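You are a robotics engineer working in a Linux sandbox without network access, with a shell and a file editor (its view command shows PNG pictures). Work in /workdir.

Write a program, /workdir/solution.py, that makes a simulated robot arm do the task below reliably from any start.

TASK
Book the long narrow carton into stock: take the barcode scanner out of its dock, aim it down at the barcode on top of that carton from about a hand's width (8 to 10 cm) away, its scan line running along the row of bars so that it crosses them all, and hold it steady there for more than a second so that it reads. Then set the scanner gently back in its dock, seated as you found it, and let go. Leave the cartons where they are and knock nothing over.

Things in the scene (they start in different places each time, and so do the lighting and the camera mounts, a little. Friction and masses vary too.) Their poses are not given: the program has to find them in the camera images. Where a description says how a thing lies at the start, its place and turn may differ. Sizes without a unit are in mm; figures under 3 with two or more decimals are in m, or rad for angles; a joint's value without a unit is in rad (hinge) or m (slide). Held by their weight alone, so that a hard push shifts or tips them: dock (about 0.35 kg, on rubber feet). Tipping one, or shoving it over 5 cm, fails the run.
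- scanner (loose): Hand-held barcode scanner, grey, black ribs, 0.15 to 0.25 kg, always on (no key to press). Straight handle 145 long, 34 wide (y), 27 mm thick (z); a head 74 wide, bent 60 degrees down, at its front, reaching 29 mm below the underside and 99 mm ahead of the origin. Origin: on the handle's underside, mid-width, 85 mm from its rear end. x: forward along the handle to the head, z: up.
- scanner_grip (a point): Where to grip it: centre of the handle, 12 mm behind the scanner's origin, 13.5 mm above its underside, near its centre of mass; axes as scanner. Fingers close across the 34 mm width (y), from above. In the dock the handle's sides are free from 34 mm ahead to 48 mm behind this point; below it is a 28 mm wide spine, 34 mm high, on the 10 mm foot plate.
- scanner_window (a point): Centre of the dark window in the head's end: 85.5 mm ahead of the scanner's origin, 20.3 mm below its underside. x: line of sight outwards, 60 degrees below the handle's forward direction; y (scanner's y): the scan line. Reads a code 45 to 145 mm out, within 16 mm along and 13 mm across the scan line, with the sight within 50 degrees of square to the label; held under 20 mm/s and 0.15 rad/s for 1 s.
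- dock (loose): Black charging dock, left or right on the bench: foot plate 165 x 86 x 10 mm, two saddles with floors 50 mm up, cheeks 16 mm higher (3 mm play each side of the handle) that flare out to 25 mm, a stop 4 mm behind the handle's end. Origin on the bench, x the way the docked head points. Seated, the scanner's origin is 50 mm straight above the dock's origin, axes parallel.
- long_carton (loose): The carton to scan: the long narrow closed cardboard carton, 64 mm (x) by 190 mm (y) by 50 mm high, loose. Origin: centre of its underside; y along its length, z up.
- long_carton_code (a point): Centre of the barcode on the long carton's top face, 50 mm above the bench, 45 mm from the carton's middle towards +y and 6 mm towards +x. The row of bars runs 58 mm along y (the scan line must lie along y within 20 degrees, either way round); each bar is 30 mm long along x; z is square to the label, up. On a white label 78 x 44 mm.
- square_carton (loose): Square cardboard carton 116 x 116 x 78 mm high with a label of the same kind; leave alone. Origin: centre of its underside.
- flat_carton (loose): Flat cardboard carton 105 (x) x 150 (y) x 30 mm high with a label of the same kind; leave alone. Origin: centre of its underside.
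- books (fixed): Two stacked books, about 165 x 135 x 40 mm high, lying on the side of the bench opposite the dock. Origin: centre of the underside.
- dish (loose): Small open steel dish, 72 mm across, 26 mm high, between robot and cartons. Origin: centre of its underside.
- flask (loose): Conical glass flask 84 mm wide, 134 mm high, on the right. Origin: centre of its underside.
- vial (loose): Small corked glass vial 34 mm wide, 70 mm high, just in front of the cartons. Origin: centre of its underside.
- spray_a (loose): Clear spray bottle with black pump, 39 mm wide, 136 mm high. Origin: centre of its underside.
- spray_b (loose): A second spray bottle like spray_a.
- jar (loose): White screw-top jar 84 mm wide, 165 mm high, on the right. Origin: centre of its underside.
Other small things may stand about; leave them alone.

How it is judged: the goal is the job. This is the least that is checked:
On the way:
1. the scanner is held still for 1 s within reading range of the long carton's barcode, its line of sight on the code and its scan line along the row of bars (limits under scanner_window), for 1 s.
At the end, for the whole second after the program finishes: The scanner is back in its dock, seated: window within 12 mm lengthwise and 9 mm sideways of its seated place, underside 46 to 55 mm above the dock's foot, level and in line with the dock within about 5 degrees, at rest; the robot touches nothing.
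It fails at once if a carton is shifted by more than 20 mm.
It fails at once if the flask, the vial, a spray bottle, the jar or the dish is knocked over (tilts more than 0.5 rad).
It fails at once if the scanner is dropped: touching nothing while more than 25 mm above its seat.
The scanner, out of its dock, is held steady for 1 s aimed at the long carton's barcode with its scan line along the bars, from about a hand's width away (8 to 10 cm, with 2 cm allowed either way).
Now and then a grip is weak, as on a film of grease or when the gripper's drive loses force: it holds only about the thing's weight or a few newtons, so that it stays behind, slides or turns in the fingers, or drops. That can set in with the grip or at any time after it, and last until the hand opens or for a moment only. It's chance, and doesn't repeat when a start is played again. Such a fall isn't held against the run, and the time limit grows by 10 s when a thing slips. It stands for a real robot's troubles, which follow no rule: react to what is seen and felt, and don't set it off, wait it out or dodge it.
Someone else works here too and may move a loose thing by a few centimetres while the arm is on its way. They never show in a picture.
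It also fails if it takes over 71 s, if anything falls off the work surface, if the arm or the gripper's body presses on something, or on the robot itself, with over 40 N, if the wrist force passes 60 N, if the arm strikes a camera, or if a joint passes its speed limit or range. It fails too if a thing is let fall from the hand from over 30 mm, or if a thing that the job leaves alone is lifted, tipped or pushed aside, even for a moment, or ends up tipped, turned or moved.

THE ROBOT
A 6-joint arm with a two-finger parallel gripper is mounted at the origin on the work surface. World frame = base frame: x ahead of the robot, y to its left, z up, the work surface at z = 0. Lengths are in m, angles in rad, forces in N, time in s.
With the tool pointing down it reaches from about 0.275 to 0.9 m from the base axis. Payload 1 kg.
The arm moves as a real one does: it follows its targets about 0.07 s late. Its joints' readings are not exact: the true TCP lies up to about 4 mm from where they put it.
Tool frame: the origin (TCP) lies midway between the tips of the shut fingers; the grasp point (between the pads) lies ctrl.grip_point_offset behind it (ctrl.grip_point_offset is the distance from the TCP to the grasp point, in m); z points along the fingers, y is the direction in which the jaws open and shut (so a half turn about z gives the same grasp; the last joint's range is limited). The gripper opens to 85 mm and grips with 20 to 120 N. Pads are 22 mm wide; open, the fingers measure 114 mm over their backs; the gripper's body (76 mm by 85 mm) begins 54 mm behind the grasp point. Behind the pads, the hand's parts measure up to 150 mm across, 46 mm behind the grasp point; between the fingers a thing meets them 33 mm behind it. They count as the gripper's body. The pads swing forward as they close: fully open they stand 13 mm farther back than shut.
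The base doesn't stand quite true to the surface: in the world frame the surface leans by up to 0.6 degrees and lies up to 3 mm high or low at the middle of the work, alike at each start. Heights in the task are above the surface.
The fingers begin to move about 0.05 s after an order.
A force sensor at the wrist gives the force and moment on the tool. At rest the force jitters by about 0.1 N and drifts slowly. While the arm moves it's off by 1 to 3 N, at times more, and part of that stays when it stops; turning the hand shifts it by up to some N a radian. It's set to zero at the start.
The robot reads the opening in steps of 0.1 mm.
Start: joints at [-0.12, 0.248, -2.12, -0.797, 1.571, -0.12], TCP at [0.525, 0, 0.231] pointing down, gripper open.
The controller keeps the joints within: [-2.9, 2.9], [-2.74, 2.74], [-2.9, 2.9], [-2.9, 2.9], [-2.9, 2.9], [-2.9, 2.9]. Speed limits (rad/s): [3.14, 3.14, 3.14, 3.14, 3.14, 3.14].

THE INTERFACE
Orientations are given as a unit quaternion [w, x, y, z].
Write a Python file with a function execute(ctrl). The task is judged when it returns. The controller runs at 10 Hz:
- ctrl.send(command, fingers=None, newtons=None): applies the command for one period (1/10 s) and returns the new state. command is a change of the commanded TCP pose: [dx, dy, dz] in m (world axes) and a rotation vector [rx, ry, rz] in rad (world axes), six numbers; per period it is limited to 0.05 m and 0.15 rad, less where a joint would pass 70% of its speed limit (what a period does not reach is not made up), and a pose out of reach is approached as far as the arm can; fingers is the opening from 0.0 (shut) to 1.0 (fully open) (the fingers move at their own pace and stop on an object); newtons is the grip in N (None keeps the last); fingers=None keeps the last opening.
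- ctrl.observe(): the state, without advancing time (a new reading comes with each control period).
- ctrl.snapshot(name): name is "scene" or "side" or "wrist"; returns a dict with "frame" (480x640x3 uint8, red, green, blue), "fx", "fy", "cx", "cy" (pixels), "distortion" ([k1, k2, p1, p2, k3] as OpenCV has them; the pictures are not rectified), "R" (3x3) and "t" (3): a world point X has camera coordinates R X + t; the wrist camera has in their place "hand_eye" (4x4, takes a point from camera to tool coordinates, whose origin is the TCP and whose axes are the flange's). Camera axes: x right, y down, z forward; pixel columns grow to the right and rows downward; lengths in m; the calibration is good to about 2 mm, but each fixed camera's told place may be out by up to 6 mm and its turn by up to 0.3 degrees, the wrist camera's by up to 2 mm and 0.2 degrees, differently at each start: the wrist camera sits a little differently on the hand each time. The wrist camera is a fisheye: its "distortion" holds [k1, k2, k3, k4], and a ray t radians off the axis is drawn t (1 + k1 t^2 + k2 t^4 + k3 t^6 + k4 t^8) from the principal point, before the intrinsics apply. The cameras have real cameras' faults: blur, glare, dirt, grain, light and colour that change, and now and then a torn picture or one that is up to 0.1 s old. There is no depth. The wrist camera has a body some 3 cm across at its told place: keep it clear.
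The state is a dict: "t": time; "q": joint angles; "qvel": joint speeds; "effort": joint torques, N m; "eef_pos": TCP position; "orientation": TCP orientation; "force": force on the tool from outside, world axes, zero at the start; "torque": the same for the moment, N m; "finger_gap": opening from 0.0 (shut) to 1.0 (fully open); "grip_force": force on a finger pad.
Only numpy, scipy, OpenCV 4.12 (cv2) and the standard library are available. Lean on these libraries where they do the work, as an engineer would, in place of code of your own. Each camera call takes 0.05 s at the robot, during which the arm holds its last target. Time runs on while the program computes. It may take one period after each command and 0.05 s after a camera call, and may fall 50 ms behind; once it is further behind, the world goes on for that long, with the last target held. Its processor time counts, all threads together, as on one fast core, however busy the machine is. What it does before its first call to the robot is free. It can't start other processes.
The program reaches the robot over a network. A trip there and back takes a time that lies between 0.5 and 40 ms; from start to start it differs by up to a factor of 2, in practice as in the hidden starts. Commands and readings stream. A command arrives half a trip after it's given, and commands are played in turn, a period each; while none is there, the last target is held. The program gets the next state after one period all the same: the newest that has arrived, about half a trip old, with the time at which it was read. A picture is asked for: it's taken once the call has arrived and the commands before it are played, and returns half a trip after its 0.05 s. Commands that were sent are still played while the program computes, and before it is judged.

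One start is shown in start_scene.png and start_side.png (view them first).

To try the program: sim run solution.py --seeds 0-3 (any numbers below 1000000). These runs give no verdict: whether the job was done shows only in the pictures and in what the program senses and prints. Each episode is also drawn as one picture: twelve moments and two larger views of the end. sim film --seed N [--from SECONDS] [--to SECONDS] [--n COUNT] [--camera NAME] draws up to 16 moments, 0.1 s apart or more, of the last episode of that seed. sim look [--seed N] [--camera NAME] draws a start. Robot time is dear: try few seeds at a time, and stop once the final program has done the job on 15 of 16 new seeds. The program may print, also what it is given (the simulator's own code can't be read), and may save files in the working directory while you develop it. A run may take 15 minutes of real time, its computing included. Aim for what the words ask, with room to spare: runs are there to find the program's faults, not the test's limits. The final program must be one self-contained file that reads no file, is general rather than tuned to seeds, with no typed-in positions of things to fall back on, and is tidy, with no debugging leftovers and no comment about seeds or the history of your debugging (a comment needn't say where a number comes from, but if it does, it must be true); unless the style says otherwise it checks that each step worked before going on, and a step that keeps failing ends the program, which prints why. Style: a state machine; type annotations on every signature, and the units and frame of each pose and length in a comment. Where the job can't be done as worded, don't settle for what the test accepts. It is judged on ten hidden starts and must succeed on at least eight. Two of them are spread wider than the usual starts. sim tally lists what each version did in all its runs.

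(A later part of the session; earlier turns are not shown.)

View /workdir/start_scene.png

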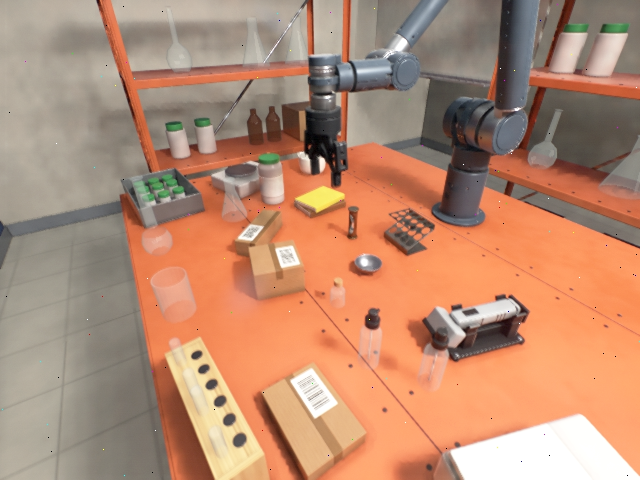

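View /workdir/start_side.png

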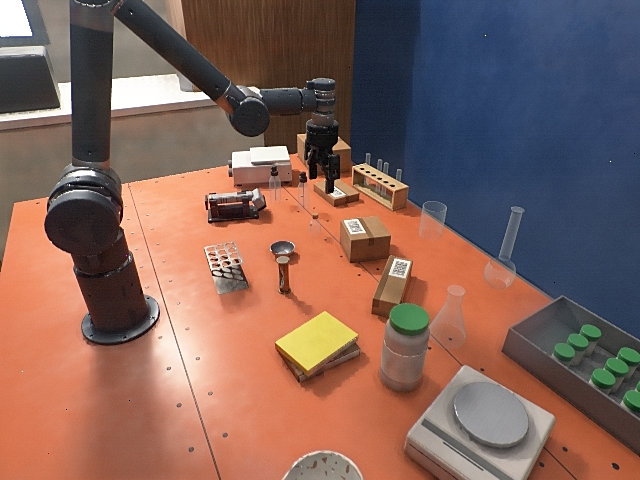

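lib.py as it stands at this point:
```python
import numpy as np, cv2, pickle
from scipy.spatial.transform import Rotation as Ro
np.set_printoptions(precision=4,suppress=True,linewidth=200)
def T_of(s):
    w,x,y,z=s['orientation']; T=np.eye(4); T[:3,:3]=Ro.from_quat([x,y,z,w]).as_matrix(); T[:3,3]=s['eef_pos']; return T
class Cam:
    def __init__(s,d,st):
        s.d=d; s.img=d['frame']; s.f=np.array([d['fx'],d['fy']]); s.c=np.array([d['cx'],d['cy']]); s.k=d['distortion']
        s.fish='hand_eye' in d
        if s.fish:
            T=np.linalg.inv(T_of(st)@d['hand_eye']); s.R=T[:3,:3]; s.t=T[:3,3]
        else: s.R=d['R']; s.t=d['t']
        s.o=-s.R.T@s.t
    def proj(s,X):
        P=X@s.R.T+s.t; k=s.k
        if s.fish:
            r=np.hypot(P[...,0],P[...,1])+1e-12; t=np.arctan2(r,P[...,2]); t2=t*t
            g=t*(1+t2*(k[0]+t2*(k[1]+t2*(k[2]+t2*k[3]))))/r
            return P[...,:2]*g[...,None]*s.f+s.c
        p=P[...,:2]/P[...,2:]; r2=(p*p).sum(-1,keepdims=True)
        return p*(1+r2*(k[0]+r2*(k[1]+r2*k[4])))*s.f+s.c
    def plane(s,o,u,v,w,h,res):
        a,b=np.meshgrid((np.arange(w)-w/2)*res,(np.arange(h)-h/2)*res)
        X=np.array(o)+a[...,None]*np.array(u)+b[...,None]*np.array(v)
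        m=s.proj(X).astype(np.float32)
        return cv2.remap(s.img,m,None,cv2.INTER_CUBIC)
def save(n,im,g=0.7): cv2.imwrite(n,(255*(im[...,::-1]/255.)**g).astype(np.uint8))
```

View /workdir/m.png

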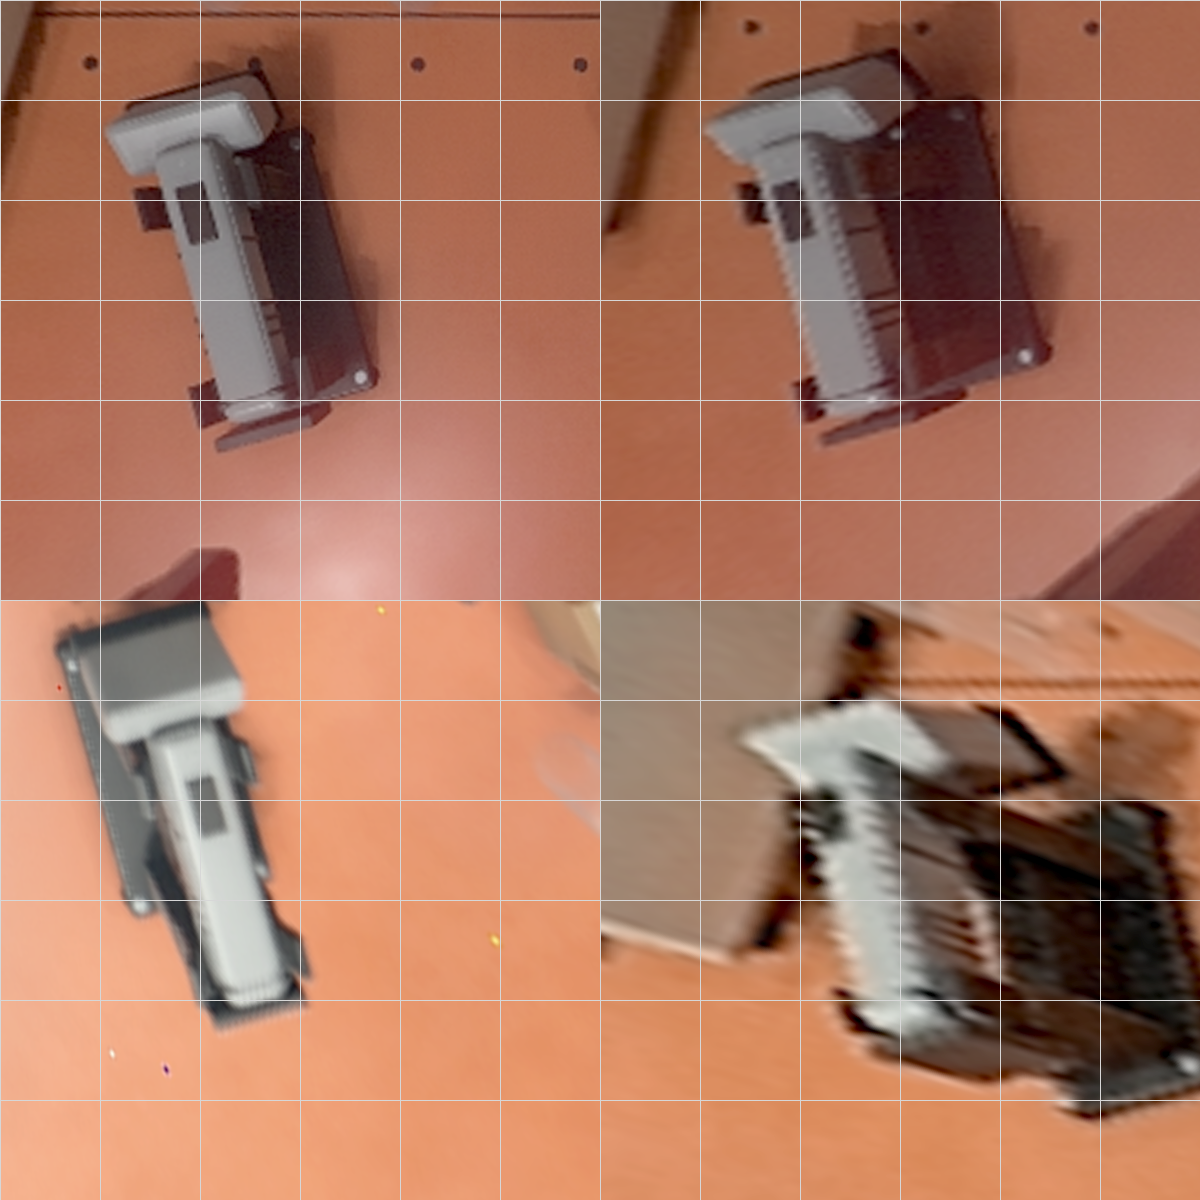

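```bash
cd /workdir; cat > probe2.py <<'E'
import numpy as np, pickle, time, os
from scipy.spatial.transform import Rotation as Ro
def rot(s):
    w,x,y,z=s['orientation']; return Ro.from_quat([x,y,z,w])
def execute(ctrl):
    rec=[];log=[]
    def snap(n,tag=''):
        d=ctrl.snapshot(n); d['tag']=tag; rec.append((n,d,ctrl.observe())); return d
    P=np.array([.525,0,.231]); R=Ro.from_quat([1,0,0,0]); R0=R
    def go(p,r,v=0.025,w=5):
        nonlocal P,R
        p=np.array(p); dp=p-P; dr=(r*R.inv()).as_rotvec()
        n=int(max(np.linalg.norm(dp)/v,np.linalg.norm(dr)/0.08,4))+1
        u=np.linspace(0,1,n+1); u=u*u*(3-2*u)
        for k in np.diff(u):
            log.append(ctrl.send(list(dp*k)+list(dr*k)))
        for k in range(w): log.append(ctrl.send([0]*6))
        P=p;R=r; s=log[-1]
        print(round(s['t'],1),p,s['eef_pos'].round(4),s['q'].round(2),s['force'].round(2),s['torque'].round(3),s['finger_gap'],s['grip_force'])
    yaw=np.radians(13.9); Z=Ro.from_euler('z',yaw); G=np.array([.4634,.390,0])
    def at(x,y,z,e=(0,0,0),**k): go(G+Z.apply([x,y,z]),Z*Ro.from_euler('xyz',e,degrees=True)*R0,**k)
    for a in [(-.04,0,.23,(0,0,0)),(-.04,-.12,.15,(30,0,0)),(-.04,-.16,.11,(55,0,0)),(-.14,0,.15,(0,-20,0)),(-.04,.10,.19,(-25,0,0)),(.07,0,.22,(0,20,0)),(-.05,0,.13,(0,0,0)),(0,0,.11,(0,0,0))]:
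        at(*a); snap('wrist','docked')
    snap('scene','docked');snap('side','docked')
    at(0,0,.047,v=.01); snap('wrist','pre')
    for k in range(12):
        s=ctrl.send([0]*6,fingers=0,newtons=60); log.append(s); print(s['finger_gap'],s['grip_force'],s['force'].round(1),s['torque'].round(2))
    snap('wrist','grip')
    at(0,0,.10,v=.008); snap('wrist','held');snap('scene','held')
    for a in [(-.0,0,.2,(0,0,0)),(-.06,-.07,.16,(0,0,0)),(-.06,.07,.18,(0,0,0)),(-.17,0,.13,(0,-15,0)),(-.06,-.14,.13,(40,0,0)),(-.06,0,.25,(0,0,80))]:
        at(*a); snap('wrist','held');snap('scene','held');snap('side','held')
    go([.68,.42,.36],Ro.from_euler('z',-45,degrees=True)*R0);snap('wrist','show');snap('scene','show')
    at(0,0,.2); at(0,0,.08)
    for k in range(20):
        s=ctrl.send([0,0,-.002,0,0,0]); log.append(s);P=P-[0,0,.002]; print(s['eef_pos'].round(4),s['force'].round(1),s['torque'].round(2))
        if s['force'][2]>6: break
    for k in range(8):
        s=ctrl.send([0]*6,fingers=.75); log.append(s); print(s['finger_gap'],s['grip_force'],s['force'].round(1))
    at(0,0,.11,v=.01);snap('wrist','end')
    pickle.dump((rec,log),open(f'data/probe_{len(os.listdir("data"))}.pkl','wb'))
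E
sim run probe2.py --seeds 1; python3 -c "
from lib import *
rec,log=pickle.load(open('data/probe_1.pkl','rb'))
for i,(n,d,s) in enumerate(rec): print(i,n,d['tag'],end='; ')
w=[d['frame'] for n,d,s in rec if n=='wrist']+[rec[-2][1]['frame']]
print(len(w))
save('m.png',np.vstack([np.hstack(w[i:i+3]) for i in (0,3,6)]))
w+=[w[0]]*2
save('m2.png',np.vstack([np.hstack(w[i:i+3]) for i in (9,12,15,18)]))
"
```

View /workdir/m.png

View /workdir/m2.png

```text
seed 1: ran (35.98 s)
  peaks (forces smoothed over 0.04 s; joint_speed as a share of its limit): {'wrist_N': 10.14, 'joint_speed': 0.71}
  printed:
    2.1 [0.42457134 0.38039088 0.23      ] [0.4244 0.3804 0.2303] [ 0.62  0.34 -1.99 -0.76  1.57  0.38] [0.23 0.3  0.48] [0.007 0.007 0.018] 0.9998477751756438 0.0
    3.4 [0.45339871 0.2639049  0.15      ] [0.4534 0.2641 0.1498] [ 0.19  0.48 -2.28 -1.16  2.09 -0.07] [ 0.12 -0.51 -0.54] [-0.37  -0.075  0.004] 0.9998477751756438 0.0
    4.5 [0.46300783 0.22507624 0.11      ] [0.4632 0.2248 0.1105] [-0.04  0.63 -2.24 -0.93  2.48 -0.46] [ 0.3  -0.23 -1.21] [-0.63  -0.123 -0.014] 0.9998477751756438 0.0
    6.4 [0.32749969 0.35636807 0.15      ] [0.328  0.3563 0.1502] [ 0.78  0.58 -2.52 -1.84  1.4   0.51] [-0.06  0.38  0.07] [-0.051  0.249  0.003] 0.9998477751756438 0.0
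    7.6 [0.40054854 0.47746253 0.19      ] [0.3893 0.4573 0.1789] [ 0.88  0.53 -1.79 -0.58  1.25  0.67] [-0.2   0.77  0.25] [0.271 0.103 0.016] 0.9998477751756438 0.0
    8.9 [0.53135015 0.40681596 0.22      ] [0.5196 0.3873 0.208 ] [ 0.49  0.59 -1.5  -0.26  1.72  0.26] [-0.24  0.58 -0.12] [ 0.043 -0.191 -0.01 ] 0.9998477751756438 0.0
    10.1 [0.41486418 0.3779886  0.13      ] [0.4049 0.3586 0.1199] [ 0.59  0.56 -2.24 -1.31  1.62  0.36] [0.26 0.25 0.34] [-0.072  0.045 -0.003] 0.9998477751756438 0.0
    11.2 [0.4634 0.39   0.11  ] [0.4524 0.3702 0.0983] [ 0.56  0.67 -2.11 -1.28  1.63  0.33] [0.32 0.17 0.  ] [-0.059  0.039 -0.01 ] 0.9998477751756438 0.0
    12.5 [0.4634 0.39   0.047 ] [0.4529 0.3705 0.0362] [ 0.56  0.83 -2.1  -1.44  1.63  0.33] [0.08 0.24 0.29] [-0.068  0.031 -0.005] 0.9998477751756438 0.0
    0.934718969555035 0.0 [0.1 0.5 0.7] [-0.07  0.03  0.01]
    0.7755152224824355 0.571537721043569 [-0.3  1.3  1.4] [0.17 0.08 0.03]
    0.6042505854800936 3.3764463447369053 [-2.2  6.8  7.7] [1.25 0.41 0.15]
    0.4233372365339578 2.0000634086916698 [0.4 2.6 3.5] [0.52 0.05 0.04]
    0.39921545667447306 58.7956591299735 [-1.6  2.6  6.5] [0.28 0.42 0.17]
    0.39921545667447306 58.80129782482982 [-1.9  2.1  7.8] [0.24 0.36 0.16]
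    0.39921545667447306 58.75489978585392 [-1.6  2.2  7.6] [0.25 0.33 0.16]
    0.39921545667447306 58.75415022019297 [-1.6  2.2  7.5] [0.23 0.31 0.15]
    0.39921545667447306 58.75472818734124 [-1.5  2.1  7.5] [0.22 0.32 0.15]
    0.39921545667447306 58.754030463751405 [-1.3  1.9  7.8] [0.23 0.31 0.14]
    0.39921545667447306 58.751699212007225 [-1.4  2.1  7.6] [0.23 0.31 0.15]
    0.39921545667447306 58.75001598615199 [-1.3  2.2  7.4] [0.22 0.32 0.14]
    15.0 [0.4634 0.39   0.1   ] [0.4526 0.37   0.0892] [ 0.56  0.69 -2.11 -1.3   1.63  0.33] [ 0.28  0.09 -2.21] [-0.13   0.135  0.002] 0.39921545667447306 58.23049328522757
    16.1 [0.4634 0.39   0.2   ] [0.4524 0.3698 0.1891] [ 0.56  0.44 -2.06 -1.01  1.63  0.33] [ 0.33  0.21 -2.  ] [-0.114  0.123  0.005] 0.39921545667447306 58.22987275198102
    17.3 [0.42197297 0.30763616 0.16      ] [0.4116 0.288  0.149 ] [ 0.46  0.43 -2.34 -1.27  1.63  0.23] [ 0.37  0.15 -2.08] [-0.108  0.113  0.004] 0.39921545667447306 58.21387279545888
    18.6 [0.38834105 0.44353647 0.18      ] [0.3777 0.4235 0.1692] [ 0.71  0.47 -2.14 -1.12  1.61  0.49] [-0.07  0.42 -2.21] [-0.098  0.129 -0.003] 0.39921545667447306 58.308040068950504
    19.8 [0.2983782  0.34916123 0.13      ] [0.2937 0.3358 0.1205] [ 0.75  0.72 -2.65 -2.1   1.49  0.5 ] [ 0.04  0.04 -2.25] [-0.181  0.391  0.009] 0.39921545667447306 58.25398602057248
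    21.5 [0.43878894 0.23968601 0.13      ] [0.433  0.226  0.1204] [ 0.02  0.58 -2.4  -1.25  2.33 -0.26] [-0.01 -0.16 -2.78] [-0.824 -0.065 -0.002] 0.39921545667447306 58.041051893960685
    24.2 [0.40515701 0.37558632 0.25      ] [0.4001 0.3616 0.2409] [ 0.59  0.26 -2.03 -0.68  1.65 -1.04] [ 0.22  1.44 -2.12] [-0.095 -0.096 -0.002] 0.39921545667447306 58.47595451166853
    27.9 [0.68 0.42 0.36] [0.6748 0.4063 0.3502] [ 0.47  0.66 -1.11 -0.28  1.55  1.27] [-0.83 -0.13 -1.81] [ 0.025  0.149 -0.008] 0.39921545667447306 58.43244586838409
    29.8 [0.4634 0.39   0.2   ] [0.4587 0.3761 0.1914] [ 0.56  0.45 -2.02 -0.97  1.63  0.33] [ 0.37 -0.03 -2.12] [-0.105  0.111 -0.004] 0.39921545667447306 58.34432851988822
    30.8 [0.4634 0.39   0.08  ] [0.4588 0.3767 0.0711] [ 0.56  0.74 -2.07 -1.31  1.63  0.33] [ 0.27  0.18 -2.14] [-0.108  0.091  0.001] 0.39921545667447306 58.40221236459911
    [0.4586 0.3765 0.0709] [ 0.3 -0.2 -2.6] [-0.12  0.13  0.  ]
    [0.4593 0.3769 0.0707] [ 0.5  0.2 -1.9] [-0.08  0.05 -0.  ]
    [0.4586 0.3765 0.0676] [ 0.3 -0.1 -2.6] [-0.11  0.13 -0.  ]
    [0.4585 0.3764 0.065 ] [ 0.5  0.3 -1.7] [-0.1   0.08 -0.  ]
    [0.4582 0.3762 0.0624] [-0.1  0.3 -2.1] [-0.1   0.12 -0.  ]
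    [0.458  0.3761 0.0601] [ 0.1  0.  -1.4] [-0.1   0.11  0.  ]
    [0.4579 0.376  0.0579] [ 0.4  0.4 -2.4] [-0.11  0.1  -0.01]
    [0.4577 0.3759 0.0557] [ 0.3  0.1 -2.4] [-0.1   0.1  -0.01]
    [0.4575 0.3758 0.0536] [-0.2 -0.1 -1.7] [-0.1   0.1   0.02]
    [0.4573 0.3757 0.0514] [-0.1  0.1 -1.8] [-0.11  0.1   0.01]
    [0.4576 0.3759 0.0497] [ 0.3 -0.  -2.4] [-0.1  0.1  0. ]
    [0.4579 0.3761 0.0479] [ 0.1  0.2 -2.3] [-0.11  0.1   0.  ]
    [0.458  0.3762 0.0459] [ 0.3 -0.2 -2.2] [-0.1   0.1   0.01]
    [0.4581 0.3762 0.044 ] [-0.1 -0.1 -2.1] [-0.11  0.09 -0.  ]
    [0.4582 0.3763 0.042 ] [-0.1  0.2 -1.9] [-0.11  0.09  0.  ]
    [0.4582 0.3763 0.04  ] [ 0.2  0.5 -2.3] [-0.11  0.1  -0.  ]
    [0.4589 0.3767 0.0389] [-0.3 -0.   0.9] [-0.1   0.06  0.  ]
    [0.4599 0.3774 0.0384] [-2.6 -1.4  7.5] [-0.35  0.36 -0.03]
    0.46796252927400467 0.0 [0.9 0.1 0.5]
    0.6404332552693208 0.0 [1.1 0.5 0.7]
    0.7489812646370022 0.0 [ 0.2 -0.  -0.4]
    0.7501873536299766 0.0 [0.4 0.5 0.8]
    0.7501873536299766 0.0 [-0.3  0.2 -0. ]
    0.7501873536299766 0.0 [ 0.  -0.2  0.5]
    0.7501873536299766 0.0 [0.5 0.1 0.7]
    0.7501873536299766 0.0 [ 0.   0.2 -0.1]
    34.6 [0.4634 0.39   0.11  ] [0.4573 0.3757 0.1002] [ 0.56  0.66 -2.07 -1.23  1.63  0.33] [0.1  0.03 0.29] [-0.064  0.028 -0.007] 0.7501873536299766 0.0
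seed 1 drawn, picture: /workdir/pics/film_2_1.png
1 run
0 wrist docked; 1 wrist docked; 2 wrist docked; 3 wrist docked; 4 wrist docked; 5 wrist docked; 6 wrist docked; 7 wrist docked; 8 scene docked; 9 side docked; 10 wrist pre; 11 wrist grip; 12 wrist held; 13 scene held; 14 wrist held; 15 scene held; 16 side held; 17 wrist held; 18 scene held; 19 side held; 20 wrist held; 21 scene held; 22 side held; 23 wrist held; 24 scene held; 25 side held; 26 wrist held; 27 scene held; 28 side held; 29 wrist held; 30 scene held; 31 side held; 32 wrist show; 33 scene show; 34 wrist end; 20
```

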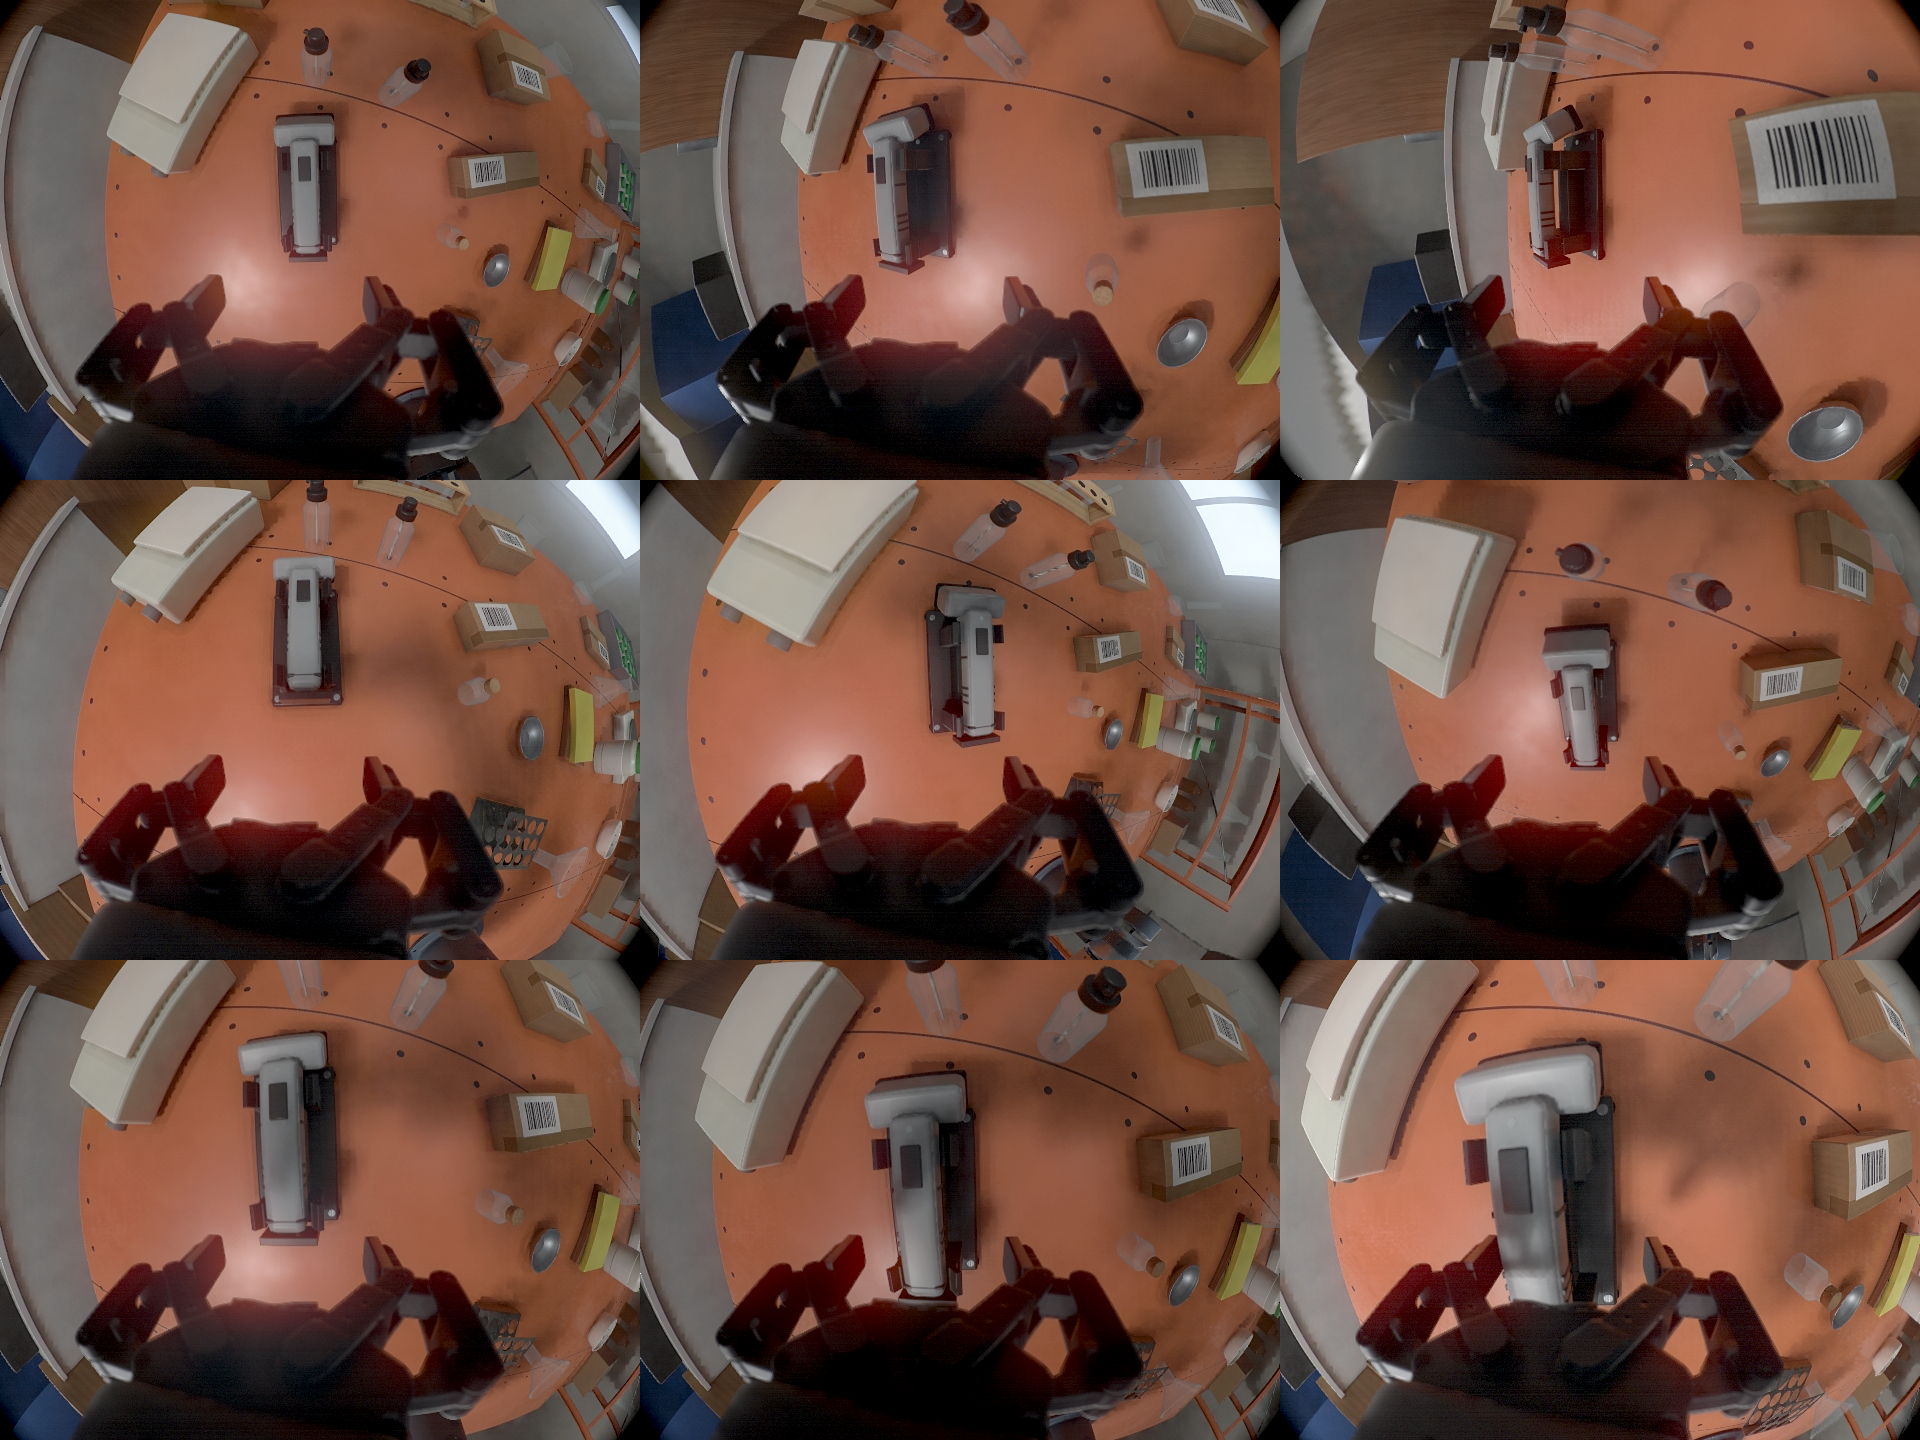

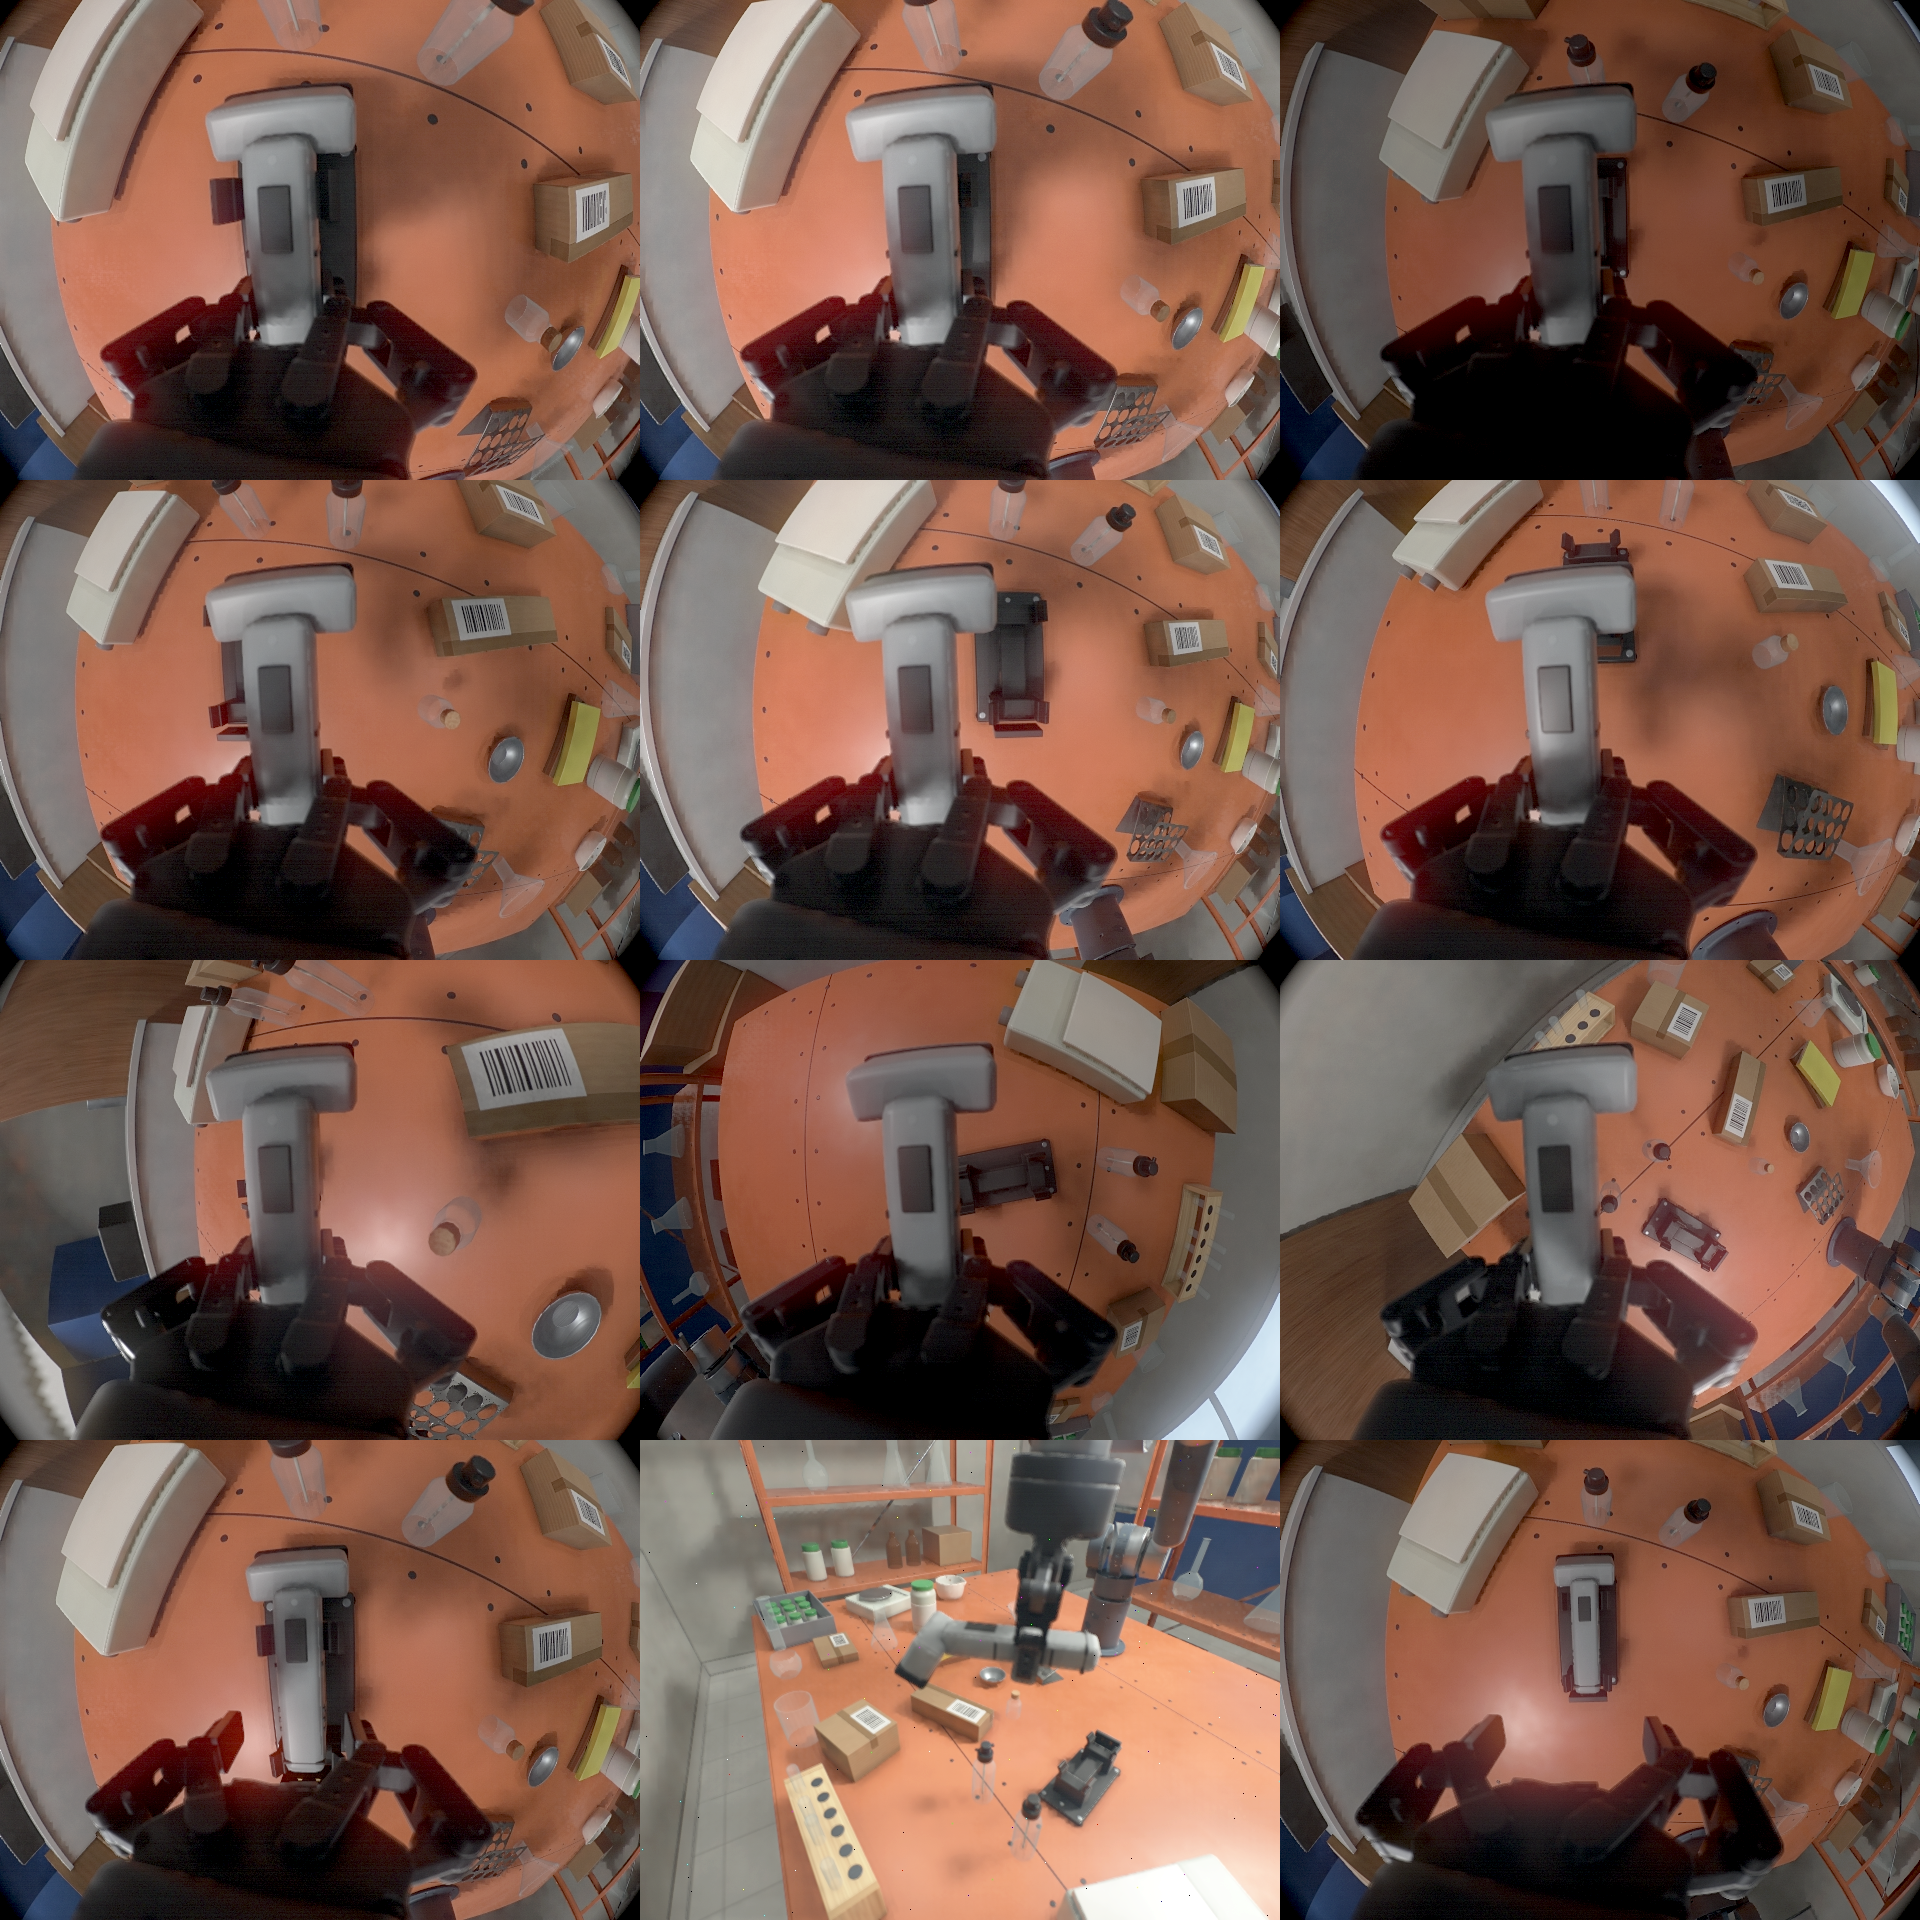

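```bash
cd /workdir; cat > fk.py <<'E'
from lib import *
from scipy.optimize import least_squares
L=pickle.load(open('data/probe_1.pkl','rb'))[1]+pickle.load(open('data/probe_0.pkl','rb'))[1]
Q=np.array([s['q'] for s in L]); T=np.array([T_of(s) for s in L])
# product of exponentials with unknown axes
def ex(w,p,q):
    R=Ro.from_rotvec(np.outer(q,w/np.linalg.norm(w))).as_matrix(); M=np.tile(np.eye(4),(len(q),1,1)); M[:,:3,:3]=R; M[:,:3,3]=p-R@p; return M
def fk(x):
    M=np.eye(4)
    for i in range(6): M=M@ex(x[6*i:6*i+3],x[6*i+3:6*i+6],Q[:,i]-Q[0,i]*0)
    E=np.eye(4);E[:3,:3]=Ro.from_rotvec(x[36:39]).as_matrix();E[:3,3]=x[39:42]
    return M@E
def res(x):
    M=fk(x); r=[(M[:,:3,3]-T[:,:3,3]).ravel(),.3*(M[:,:3,:3]-T[:,:3,:3]).ravel()]
    r.append([.01*(np.linalg.norm(x[6*i:6*i+3])-1) for i in range(6)]+[.01*x[6*i:6*i+3]@x[6*i+3:6*i+6] for i in range(6)])
    return np.concatenate(r)
best=None
rng=np.random.default_rng(0)
for k in range(12):
    ax=[[0,0,1],[0,1,0],[0,-1,0],[0,1,0],[0,0,rng.choice([-1,1])],[0,rng.choice([-1,1]),0]]
    x=np.concatenate([np.r_[a,0,0,z] for a,z in zip(ax,[0,.2,.6,1,1,1.1])]+[rng.normal(size=3),[0,.3,1.1]]).astype(float)
    r=least_squares(res,x,max_nfev=40)
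    if best is None or r.cost<best.cost: best=r
    if r.cost<1e-6:break
print(best.cost); print(best.x.reshape(-1,6)); print(Ro.from_rotvec(best.x[36:39]).as_matrix())
E
python3 fk.py; python3 -c "
from lib import *
rec,log=pickle.load(open('data/probe_1.pkl','rb'))
C=[Cam(d,s) for n,d,s in rec]
a=np.radians(13.9); X=np.array([np.cos(a),np.sin(a),0]);Y=np.array([-X[1],X[0],0]);Z=np.array([0,0,1.]);O=np.array([.475,.393,0])
def g(im):
  im=im.copy()
  for k in range(0,960,80): im[::4,k]=255
  for k in range(0,480,80): im[k,::4]=255
  return im
ims=[g(C[i].plane(O+.077*Z,X,-Y,960,480,.00025)) for i in (0,6,7,3)]+[g(C[i].plane(O+.01*Z,X,-Y,960,480,.00025)) for i in (1,4)]+[g(C[2].plane(O+.04*Z-.017*Y,X,-Z,960,480,.00025)),g(C[2].plane(O+.04*Z-.037*Y,X,-Z,960,480,.00025))]
save('m.png',np.vstack([np.hstack(ims[i:i+2]) for i in (0,2,4,6)]),.6)
"
```

View /workdir/m.png

```text
2.3067292900179426e-26
[[ 0.      0.      1.     -0.      0.      0.    ]
 [ 0.      1.      0.     -0.     -0.      0.2957]
 [-0.     -1.     -0.     -0.     -0.      0.7099]
 [ 0.      1.      0.     -0.     -0.      1.0445]
 [ 0.     -0.      1.     -0.      0.0629  0.    ]
 [-0.     -1.     -0.     -0.      0.      1.2303]
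 [ 1.2092 -1.2092  1.2092 -0.     -0.1639  1.2303]]
[[ 0. -1. -0.]
 [-0.  0. -1.]
 [ 1.  0. -0.]]
```

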